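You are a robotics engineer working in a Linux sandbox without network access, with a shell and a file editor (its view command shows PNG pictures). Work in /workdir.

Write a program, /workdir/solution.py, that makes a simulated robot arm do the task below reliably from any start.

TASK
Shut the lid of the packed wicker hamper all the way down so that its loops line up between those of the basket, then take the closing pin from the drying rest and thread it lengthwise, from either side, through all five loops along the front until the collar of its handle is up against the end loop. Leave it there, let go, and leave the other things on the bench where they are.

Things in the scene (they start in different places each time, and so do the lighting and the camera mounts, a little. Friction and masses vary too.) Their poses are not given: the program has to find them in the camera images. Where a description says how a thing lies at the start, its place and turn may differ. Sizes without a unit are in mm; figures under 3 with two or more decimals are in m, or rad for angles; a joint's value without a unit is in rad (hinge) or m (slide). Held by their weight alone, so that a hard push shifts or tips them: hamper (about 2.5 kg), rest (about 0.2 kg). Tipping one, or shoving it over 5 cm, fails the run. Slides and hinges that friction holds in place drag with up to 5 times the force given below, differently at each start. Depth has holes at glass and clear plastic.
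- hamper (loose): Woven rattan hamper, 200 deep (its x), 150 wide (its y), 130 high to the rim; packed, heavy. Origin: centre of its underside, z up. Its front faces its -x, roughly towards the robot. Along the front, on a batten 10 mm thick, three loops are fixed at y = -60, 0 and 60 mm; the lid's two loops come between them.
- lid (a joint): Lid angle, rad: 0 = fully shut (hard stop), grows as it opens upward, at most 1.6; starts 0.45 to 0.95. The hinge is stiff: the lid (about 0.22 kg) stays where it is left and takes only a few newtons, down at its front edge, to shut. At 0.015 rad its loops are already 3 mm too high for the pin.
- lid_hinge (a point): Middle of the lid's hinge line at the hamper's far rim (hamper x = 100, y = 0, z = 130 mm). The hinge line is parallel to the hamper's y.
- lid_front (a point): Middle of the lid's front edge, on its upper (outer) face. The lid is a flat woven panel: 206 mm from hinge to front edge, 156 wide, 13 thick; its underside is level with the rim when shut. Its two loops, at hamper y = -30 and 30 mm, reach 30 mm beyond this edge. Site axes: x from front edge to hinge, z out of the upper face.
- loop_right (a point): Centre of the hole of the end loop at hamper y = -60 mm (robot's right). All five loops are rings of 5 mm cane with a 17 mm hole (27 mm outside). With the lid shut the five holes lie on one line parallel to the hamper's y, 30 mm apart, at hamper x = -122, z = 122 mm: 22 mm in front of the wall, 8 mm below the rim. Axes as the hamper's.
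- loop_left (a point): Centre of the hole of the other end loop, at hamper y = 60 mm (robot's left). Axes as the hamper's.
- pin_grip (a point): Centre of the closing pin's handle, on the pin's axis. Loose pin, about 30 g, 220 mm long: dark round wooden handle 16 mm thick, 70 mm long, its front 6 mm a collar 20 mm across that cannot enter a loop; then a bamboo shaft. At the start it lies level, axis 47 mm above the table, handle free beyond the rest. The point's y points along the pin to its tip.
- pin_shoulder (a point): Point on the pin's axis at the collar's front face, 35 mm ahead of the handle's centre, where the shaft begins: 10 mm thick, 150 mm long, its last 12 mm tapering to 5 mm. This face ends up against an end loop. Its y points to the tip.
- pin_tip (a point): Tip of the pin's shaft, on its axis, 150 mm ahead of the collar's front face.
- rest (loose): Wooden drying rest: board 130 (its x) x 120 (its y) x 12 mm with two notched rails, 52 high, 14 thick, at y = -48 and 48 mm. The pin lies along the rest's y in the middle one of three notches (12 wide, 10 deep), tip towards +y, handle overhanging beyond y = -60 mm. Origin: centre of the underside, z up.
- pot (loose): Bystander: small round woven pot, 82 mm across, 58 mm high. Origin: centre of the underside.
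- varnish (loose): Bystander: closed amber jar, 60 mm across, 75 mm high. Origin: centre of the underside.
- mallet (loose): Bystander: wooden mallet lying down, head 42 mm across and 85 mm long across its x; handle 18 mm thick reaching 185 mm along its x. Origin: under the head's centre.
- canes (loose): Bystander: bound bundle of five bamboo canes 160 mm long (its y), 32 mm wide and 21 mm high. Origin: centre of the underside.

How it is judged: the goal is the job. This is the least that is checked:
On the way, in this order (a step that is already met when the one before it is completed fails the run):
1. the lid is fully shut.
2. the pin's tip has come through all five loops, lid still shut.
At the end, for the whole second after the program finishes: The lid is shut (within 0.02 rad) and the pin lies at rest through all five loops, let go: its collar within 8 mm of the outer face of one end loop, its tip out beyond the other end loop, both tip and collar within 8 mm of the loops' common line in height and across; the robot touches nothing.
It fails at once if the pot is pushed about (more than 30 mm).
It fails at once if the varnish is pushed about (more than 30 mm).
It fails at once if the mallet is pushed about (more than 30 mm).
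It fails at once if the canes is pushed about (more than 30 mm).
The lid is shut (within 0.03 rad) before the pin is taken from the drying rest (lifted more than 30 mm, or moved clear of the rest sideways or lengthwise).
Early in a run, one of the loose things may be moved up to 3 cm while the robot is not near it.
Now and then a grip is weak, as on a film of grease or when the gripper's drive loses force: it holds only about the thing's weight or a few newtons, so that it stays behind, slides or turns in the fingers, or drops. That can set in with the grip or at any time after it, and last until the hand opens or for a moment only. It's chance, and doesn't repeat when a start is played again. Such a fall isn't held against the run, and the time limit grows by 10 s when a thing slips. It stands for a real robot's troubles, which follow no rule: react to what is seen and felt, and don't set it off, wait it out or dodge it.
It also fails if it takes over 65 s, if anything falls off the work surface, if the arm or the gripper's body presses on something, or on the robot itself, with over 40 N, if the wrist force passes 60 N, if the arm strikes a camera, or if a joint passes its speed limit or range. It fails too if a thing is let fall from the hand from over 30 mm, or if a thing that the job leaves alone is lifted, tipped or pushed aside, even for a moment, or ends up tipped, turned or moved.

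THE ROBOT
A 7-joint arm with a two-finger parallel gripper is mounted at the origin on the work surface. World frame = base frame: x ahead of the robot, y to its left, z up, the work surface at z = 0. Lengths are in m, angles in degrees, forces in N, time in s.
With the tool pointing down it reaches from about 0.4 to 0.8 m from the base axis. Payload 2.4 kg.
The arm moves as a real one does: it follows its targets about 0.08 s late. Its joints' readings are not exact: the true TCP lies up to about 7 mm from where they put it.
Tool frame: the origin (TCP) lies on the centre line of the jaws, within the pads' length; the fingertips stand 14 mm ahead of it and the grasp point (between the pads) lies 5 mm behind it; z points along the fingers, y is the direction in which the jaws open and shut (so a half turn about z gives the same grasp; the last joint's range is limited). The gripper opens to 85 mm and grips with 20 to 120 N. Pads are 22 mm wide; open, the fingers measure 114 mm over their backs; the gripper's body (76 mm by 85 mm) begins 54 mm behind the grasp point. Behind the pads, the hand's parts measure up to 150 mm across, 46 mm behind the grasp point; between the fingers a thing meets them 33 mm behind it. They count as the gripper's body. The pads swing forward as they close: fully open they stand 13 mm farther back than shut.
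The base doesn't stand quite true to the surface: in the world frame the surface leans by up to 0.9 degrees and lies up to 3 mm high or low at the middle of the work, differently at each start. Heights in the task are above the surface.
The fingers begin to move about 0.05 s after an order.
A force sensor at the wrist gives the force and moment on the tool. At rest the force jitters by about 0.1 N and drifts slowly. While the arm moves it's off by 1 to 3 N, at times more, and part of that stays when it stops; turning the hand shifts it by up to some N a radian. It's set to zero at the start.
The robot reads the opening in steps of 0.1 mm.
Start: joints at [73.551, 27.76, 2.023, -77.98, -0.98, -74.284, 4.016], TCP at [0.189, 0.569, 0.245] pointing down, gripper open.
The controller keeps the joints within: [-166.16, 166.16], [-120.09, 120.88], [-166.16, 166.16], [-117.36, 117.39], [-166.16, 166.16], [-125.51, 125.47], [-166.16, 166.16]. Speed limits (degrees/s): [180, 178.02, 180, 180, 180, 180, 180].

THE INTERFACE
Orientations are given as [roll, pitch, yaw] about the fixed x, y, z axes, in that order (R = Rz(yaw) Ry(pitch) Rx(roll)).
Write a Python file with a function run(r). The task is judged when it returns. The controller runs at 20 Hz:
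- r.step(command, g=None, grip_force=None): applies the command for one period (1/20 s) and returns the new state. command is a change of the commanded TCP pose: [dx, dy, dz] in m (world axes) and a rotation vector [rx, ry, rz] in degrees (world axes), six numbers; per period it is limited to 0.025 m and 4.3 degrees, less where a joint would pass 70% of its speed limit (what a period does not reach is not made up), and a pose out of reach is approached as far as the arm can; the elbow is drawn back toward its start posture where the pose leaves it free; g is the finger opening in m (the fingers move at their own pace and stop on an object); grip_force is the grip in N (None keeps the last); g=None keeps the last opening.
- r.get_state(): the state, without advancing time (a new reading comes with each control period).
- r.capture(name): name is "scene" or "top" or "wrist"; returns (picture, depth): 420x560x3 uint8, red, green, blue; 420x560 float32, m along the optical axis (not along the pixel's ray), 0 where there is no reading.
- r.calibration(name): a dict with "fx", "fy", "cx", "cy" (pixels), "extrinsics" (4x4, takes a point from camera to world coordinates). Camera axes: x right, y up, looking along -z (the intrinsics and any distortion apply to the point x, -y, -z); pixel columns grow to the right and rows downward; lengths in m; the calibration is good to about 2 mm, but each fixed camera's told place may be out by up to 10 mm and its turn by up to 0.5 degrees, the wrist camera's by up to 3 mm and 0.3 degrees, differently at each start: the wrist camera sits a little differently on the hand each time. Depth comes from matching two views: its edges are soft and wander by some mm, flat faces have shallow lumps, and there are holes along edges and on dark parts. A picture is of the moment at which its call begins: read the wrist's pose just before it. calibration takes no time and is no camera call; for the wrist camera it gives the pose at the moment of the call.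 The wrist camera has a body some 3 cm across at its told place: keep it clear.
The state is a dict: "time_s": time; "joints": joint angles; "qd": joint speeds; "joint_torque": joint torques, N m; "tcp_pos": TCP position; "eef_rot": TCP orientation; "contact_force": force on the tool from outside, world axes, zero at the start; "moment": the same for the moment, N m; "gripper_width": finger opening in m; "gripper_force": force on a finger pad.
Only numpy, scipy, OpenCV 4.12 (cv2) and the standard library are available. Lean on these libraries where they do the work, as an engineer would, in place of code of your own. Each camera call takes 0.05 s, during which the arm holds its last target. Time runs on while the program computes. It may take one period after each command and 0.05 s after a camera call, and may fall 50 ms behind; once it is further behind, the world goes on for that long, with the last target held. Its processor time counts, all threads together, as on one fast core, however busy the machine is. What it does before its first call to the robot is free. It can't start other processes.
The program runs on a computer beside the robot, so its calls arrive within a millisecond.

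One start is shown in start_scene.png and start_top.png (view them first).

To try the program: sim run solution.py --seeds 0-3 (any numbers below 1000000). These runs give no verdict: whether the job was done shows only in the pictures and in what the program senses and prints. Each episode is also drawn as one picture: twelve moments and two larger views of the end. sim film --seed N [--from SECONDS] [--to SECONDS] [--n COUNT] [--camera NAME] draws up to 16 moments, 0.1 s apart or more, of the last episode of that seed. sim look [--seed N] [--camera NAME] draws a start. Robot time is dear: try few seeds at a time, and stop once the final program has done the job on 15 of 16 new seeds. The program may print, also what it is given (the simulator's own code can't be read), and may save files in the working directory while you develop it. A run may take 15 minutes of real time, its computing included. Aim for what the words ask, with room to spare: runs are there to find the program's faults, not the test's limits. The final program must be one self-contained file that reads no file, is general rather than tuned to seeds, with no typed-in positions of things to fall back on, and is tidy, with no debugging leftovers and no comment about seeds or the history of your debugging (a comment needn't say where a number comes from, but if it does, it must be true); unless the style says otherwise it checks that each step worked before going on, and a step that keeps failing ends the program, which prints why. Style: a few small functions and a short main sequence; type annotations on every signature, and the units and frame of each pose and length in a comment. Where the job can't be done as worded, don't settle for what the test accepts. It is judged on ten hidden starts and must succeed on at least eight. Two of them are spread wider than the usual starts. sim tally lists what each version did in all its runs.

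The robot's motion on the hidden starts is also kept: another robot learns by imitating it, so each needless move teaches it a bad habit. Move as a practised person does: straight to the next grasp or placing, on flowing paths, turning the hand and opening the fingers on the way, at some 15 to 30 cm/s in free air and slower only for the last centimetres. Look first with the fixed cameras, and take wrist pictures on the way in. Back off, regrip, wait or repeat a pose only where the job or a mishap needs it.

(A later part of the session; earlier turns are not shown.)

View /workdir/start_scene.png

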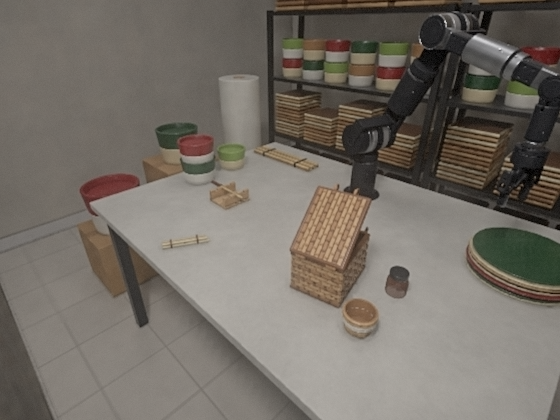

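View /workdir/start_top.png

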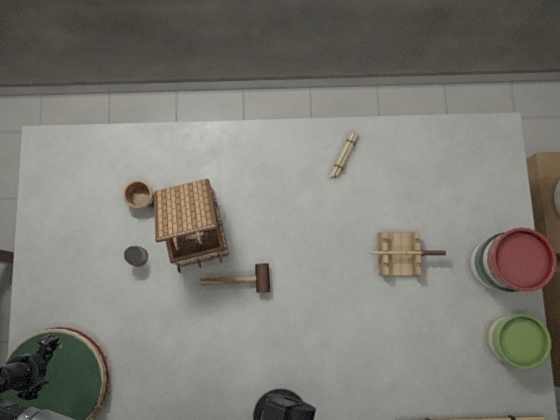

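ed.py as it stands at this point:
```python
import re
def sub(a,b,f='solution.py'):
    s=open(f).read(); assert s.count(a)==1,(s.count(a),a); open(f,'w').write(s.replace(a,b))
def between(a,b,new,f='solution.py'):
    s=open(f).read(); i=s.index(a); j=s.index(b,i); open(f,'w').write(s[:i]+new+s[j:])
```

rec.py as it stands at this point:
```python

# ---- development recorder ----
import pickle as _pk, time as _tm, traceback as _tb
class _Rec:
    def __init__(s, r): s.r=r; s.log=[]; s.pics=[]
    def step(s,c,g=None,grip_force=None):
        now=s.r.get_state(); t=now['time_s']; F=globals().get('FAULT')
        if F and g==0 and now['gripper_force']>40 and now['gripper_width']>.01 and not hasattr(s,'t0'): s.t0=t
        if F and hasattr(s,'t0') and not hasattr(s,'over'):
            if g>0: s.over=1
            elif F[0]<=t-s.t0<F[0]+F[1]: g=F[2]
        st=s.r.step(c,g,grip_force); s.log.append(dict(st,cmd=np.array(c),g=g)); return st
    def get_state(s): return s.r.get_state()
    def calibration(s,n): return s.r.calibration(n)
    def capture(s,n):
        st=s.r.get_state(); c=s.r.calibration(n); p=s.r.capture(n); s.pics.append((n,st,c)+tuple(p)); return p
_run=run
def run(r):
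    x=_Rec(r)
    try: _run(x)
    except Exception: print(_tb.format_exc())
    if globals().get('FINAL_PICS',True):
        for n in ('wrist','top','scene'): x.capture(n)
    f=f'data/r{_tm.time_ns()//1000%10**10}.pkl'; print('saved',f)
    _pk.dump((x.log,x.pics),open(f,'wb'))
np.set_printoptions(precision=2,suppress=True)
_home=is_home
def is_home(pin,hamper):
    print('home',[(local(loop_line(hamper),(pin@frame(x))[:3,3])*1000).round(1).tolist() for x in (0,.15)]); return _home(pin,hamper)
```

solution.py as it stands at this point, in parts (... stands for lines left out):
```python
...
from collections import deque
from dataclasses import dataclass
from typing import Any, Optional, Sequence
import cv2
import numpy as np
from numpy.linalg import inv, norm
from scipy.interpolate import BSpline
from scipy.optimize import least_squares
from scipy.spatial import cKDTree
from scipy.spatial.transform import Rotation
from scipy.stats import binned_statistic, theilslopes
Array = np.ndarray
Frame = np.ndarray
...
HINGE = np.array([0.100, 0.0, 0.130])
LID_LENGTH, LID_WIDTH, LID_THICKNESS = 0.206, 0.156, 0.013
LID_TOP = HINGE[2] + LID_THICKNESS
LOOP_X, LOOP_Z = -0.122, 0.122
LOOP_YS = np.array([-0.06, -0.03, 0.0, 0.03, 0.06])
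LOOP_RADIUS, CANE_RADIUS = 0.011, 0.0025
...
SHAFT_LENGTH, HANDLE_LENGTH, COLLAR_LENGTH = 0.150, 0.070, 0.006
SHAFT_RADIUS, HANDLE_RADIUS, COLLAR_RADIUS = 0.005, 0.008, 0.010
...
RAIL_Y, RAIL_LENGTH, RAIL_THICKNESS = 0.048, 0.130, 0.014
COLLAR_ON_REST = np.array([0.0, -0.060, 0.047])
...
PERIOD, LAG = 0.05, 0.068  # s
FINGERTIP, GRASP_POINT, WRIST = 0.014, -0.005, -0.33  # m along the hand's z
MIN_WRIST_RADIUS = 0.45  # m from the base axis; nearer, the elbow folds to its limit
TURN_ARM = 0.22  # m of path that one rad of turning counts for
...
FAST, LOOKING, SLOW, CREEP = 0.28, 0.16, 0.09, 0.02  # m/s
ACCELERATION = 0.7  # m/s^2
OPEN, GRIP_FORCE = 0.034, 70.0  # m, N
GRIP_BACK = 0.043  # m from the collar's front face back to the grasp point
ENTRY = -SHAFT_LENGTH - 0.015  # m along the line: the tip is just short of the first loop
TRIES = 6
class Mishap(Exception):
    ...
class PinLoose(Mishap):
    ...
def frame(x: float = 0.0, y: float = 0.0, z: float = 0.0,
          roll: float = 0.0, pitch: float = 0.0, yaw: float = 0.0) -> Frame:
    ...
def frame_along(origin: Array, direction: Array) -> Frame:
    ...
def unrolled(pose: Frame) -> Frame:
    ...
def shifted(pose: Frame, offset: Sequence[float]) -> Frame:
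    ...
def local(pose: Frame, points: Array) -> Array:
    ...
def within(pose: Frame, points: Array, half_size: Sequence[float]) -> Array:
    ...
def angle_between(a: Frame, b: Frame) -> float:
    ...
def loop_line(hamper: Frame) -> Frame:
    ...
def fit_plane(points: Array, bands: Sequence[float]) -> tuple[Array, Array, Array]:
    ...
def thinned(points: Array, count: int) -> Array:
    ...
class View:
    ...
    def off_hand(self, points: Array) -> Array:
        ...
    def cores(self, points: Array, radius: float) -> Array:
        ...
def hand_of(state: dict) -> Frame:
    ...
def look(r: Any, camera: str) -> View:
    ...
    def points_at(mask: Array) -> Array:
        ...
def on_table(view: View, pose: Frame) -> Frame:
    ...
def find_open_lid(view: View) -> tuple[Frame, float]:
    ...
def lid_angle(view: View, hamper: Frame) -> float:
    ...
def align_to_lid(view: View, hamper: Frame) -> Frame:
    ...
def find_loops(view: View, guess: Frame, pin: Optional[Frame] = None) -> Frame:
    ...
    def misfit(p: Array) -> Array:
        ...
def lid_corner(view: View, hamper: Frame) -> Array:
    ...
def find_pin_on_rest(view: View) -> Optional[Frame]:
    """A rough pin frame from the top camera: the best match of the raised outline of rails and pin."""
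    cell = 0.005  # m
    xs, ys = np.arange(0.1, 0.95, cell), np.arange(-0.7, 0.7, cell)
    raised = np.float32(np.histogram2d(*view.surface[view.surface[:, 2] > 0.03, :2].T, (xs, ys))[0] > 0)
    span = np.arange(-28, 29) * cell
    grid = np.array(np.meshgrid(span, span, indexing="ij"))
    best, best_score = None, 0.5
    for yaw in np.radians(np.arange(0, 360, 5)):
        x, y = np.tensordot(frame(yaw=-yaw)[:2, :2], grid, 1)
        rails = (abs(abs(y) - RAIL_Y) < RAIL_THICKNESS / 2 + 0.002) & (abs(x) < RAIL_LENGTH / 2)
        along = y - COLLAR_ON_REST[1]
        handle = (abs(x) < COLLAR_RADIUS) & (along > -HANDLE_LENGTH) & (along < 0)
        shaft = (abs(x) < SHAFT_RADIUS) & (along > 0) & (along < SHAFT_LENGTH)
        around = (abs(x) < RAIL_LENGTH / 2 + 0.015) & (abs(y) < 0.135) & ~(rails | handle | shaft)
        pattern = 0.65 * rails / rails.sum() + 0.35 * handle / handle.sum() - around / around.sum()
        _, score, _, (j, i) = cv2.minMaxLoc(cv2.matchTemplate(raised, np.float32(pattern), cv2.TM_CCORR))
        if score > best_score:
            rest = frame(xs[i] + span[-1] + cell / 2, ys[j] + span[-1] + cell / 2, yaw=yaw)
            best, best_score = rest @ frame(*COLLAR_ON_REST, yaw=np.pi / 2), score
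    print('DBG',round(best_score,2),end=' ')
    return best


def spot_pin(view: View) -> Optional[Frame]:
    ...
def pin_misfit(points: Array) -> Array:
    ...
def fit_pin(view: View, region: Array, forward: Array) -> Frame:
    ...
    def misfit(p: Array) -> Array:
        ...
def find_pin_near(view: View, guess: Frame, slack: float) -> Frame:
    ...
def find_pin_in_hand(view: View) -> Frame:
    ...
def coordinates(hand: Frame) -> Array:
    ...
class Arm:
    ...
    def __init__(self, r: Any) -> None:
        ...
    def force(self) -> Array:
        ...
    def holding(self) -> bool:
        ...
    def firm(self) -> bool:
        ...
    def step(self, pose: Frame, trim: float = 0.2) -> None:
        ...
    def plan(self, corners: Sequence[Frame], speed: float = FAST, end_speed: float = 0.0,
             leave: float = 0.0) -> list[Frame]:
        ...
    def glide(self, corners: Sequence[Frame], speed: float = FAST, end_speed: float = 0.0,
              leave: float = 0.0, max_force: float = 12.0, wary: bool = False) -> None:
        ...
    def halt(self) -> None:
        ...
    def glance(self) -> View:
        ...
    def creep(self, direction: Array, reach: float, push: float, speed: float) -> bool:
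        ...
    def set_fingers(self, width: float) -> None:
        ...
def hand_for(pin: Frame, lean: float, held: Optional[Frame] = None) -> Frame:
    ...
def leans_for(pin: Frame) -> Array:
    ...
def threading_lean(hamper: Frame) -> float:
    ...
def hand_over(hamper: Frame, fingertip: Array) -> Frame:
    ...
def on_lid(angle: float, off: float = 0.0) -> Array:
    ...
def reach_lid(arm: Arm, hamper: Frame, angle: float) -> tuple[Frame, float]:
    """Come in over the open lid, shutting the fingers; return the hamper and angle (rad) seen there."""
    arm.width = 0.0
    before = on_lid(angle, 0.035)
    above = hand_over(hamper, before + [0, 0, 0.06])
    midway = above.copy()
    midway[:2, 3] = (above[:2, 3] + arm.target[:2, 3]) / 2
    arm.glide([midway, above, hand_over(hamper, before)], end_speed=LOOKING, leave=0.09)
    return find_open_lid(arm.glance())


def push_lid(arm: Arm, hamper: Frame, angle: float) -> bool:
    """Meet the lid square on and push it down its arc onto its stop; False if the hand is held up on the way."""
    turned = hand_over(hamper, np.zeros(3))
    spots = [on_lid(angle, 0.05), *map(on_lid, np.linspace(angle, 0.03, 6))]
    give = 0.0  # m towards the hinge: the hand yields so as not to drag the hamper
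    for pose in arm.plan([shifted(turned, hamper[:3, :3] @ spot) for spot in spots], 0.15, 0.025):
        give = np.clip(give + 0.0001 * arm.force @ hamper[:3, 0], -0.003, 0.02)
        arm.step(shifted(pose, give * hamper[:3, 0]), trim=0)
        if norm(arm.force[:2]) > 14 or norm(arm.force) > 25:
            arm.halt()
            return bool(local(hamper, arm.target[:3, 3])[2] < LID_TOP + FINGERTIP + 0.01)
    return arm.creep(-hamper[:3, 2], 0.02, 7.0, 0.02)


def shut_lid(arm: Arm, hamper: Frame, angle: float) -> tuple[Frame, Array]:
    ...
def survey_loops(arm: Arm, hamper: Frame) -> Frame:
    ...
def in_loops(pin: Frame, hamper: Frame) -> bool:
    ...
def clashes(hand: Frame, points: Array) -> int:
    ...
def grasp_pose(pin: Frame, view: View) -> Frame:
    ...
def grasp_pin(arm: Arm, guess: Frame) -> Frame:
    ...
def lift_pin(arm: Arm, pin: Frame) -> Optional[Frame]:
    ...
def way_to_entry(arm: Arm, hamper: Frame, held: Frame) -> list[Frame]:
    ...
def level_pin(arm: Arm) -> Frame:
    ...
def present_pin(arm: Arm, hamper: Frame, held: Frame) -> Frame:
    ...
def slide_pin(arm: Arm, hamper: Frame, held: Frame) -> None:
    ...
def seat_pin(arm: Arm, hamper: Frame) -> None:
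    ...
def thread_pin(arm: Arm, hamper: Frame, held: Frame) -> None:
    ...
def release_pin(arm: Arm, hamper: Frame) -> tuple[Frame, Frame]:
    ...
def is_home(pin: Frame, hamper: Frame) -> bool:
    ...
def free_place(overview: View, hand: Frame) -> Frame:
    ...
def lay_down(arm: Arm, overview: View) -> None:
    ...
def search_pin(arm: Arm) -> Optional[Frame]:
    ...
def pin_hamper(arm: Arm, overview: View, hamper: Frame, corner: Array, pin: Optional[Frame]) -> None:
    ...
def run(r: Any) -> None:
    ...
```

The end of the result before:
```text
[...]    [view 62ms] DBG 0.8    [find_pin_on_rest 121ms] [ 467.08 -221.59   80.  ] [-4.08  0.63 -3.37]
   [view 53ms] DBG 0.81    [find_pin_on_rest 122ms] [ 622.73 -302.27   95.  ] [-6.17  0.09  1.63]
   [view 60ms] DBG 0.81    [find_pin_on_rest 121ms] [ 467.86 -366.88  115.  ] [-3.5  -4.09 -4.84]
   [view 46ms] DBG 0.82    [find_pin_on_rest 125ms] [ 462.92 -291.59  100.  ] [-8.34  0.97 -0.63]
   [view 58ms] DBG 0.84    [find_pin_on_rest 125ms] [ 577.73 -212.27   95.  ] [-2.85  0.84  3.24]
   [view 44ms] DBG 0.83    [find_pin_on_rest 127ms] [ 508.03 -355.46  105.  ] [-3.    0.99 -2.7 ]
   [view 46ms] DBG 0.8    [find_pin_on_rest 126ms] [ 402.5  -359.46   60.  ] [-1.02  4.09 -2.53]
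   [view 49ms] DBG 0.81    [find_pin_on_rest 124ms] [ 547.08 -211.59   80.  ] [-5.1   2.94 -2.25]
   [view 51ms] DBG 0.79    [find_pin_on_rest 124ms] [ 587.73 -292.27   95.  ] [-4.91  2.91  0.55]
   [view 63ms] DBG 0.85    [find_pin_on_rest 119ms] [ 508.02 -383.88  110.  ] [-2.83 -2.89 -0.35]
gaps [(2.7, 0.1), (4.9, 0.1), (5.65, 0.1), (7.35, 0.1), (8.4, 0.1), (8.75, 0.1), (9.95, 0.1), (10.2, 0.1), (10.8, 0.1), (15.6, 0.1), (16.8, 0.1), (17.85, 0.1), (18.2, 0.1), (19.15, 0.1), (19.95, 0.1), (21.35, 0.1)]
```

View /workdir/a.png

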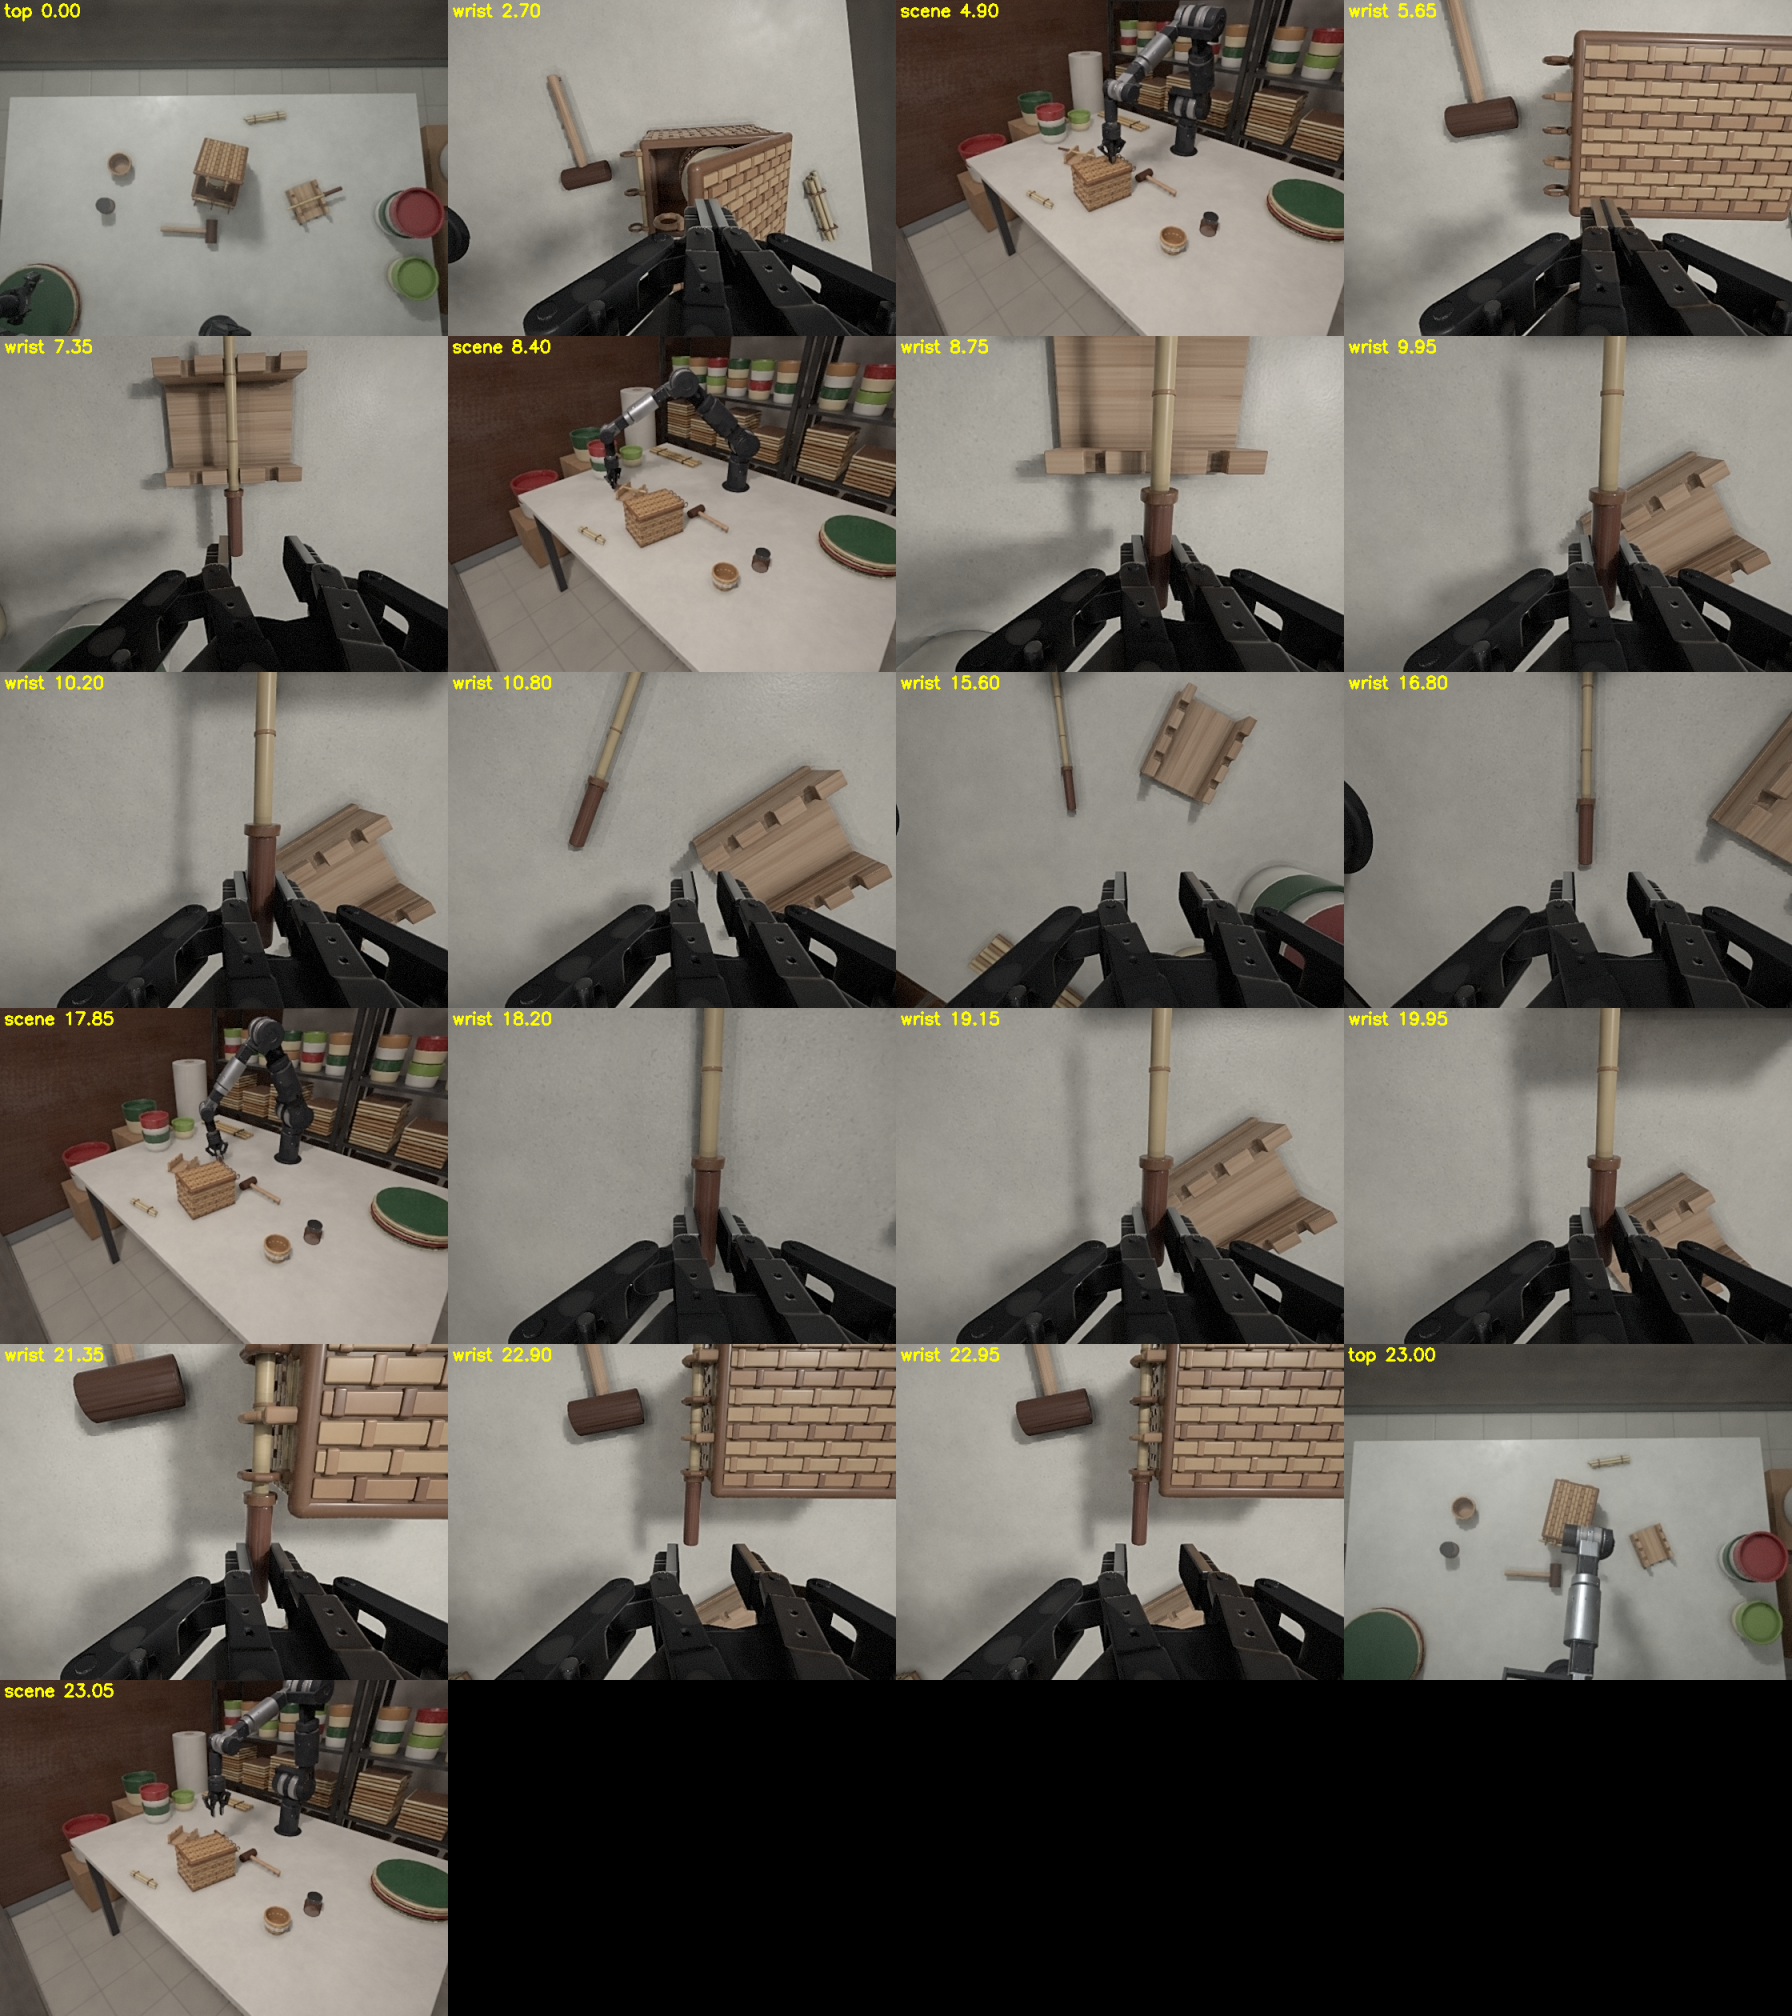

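```bash
cd /workdir; python3 - <<'E'
from ed import *
sub("    print('DBG',round(best_score,2),end=' ')\n","")
sub("end_speed=LOOKING, leave=0.09)","end_speed=LOOKING, leave=0.08)")
sub("on_lid(angle, 0.05)","on_lid(angle, 0.04)")
sub("_pk.dump((x.log,x.pics)","_pk.dump((x.log,x.pics[-34:])",'rec.py')
E
mk(){ (cat solution.py rec.py; cat) > dev_$1.py; sim run dev_$1.py --seeds $1 | grep -vE "1 run|printed"; }
mk 20 <<'E'
FAULT=(0.0,30,0.0159)
E
mk 22 <<'E'
_s=shut_lid
def shut_lid(a,h,g):
    h,c=_s(a,h,g); return h@frame(-0.024,0.012),c
E
mk 23 <<'E'
_s=shut_lid
def shut_lid(a,h,g):
    h,c=_s(a,h,g); return h@frame(0.025,-0.012),c+0.02
FAULT=(0.55,0.35,0.0159)
E
```

```text
seed 20: ran (16.2 s, 0.05 s of it while the program computed)
  peaks (forces smoothed over 0.04 s; joint_speed as a share of its limit): {'wrist_N': 19.44, 'joint_speed': 0.24}
    the pin slipped as it was lifted
    home [[1.7, 0.7, -3.6], [151.7, -1.6, -3.3]]
    done: the lid is shut and the pin is home
    saved data/r9899804371.pkl
seed 20 drawn, picture: /workdir/pics/film_41_20.png
seed 22: ran (22.05 s)
  peaks (forces smoothed over 0.04 s; joint_speed as a share of its limit): {'wrist_N': 20.49, 'joint_speed': 0.25}
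    the pin went past the loops
    home [[-1.9, -0.4, -3.5], [148.1, -0.4, -3.2]]
    done: the lid is shut and the pin is home
    saved data/r9979038714.pkl
seed 22 drawn, picture: /workdir/pics/film_42_22.png
seed 23: ran (28.45 s)
  peaks (forces smoothed over 0.04 s; joint_speed as a share of its limit): {'wrist_N': 43.52, 'joint_speed': 0.22}
    the hand met something in its way
    the pin does not stay level in the fingers
    the hand met something in its way
    home [[-1.7, 1.1, -4.0], [148.3, -0.8, -3.6]]
    done: the lid is shut and the pin is home
    saved data/r83625396.pkl
seed 23 drawn, picture: /workdir/pics/film_43_23.png
```

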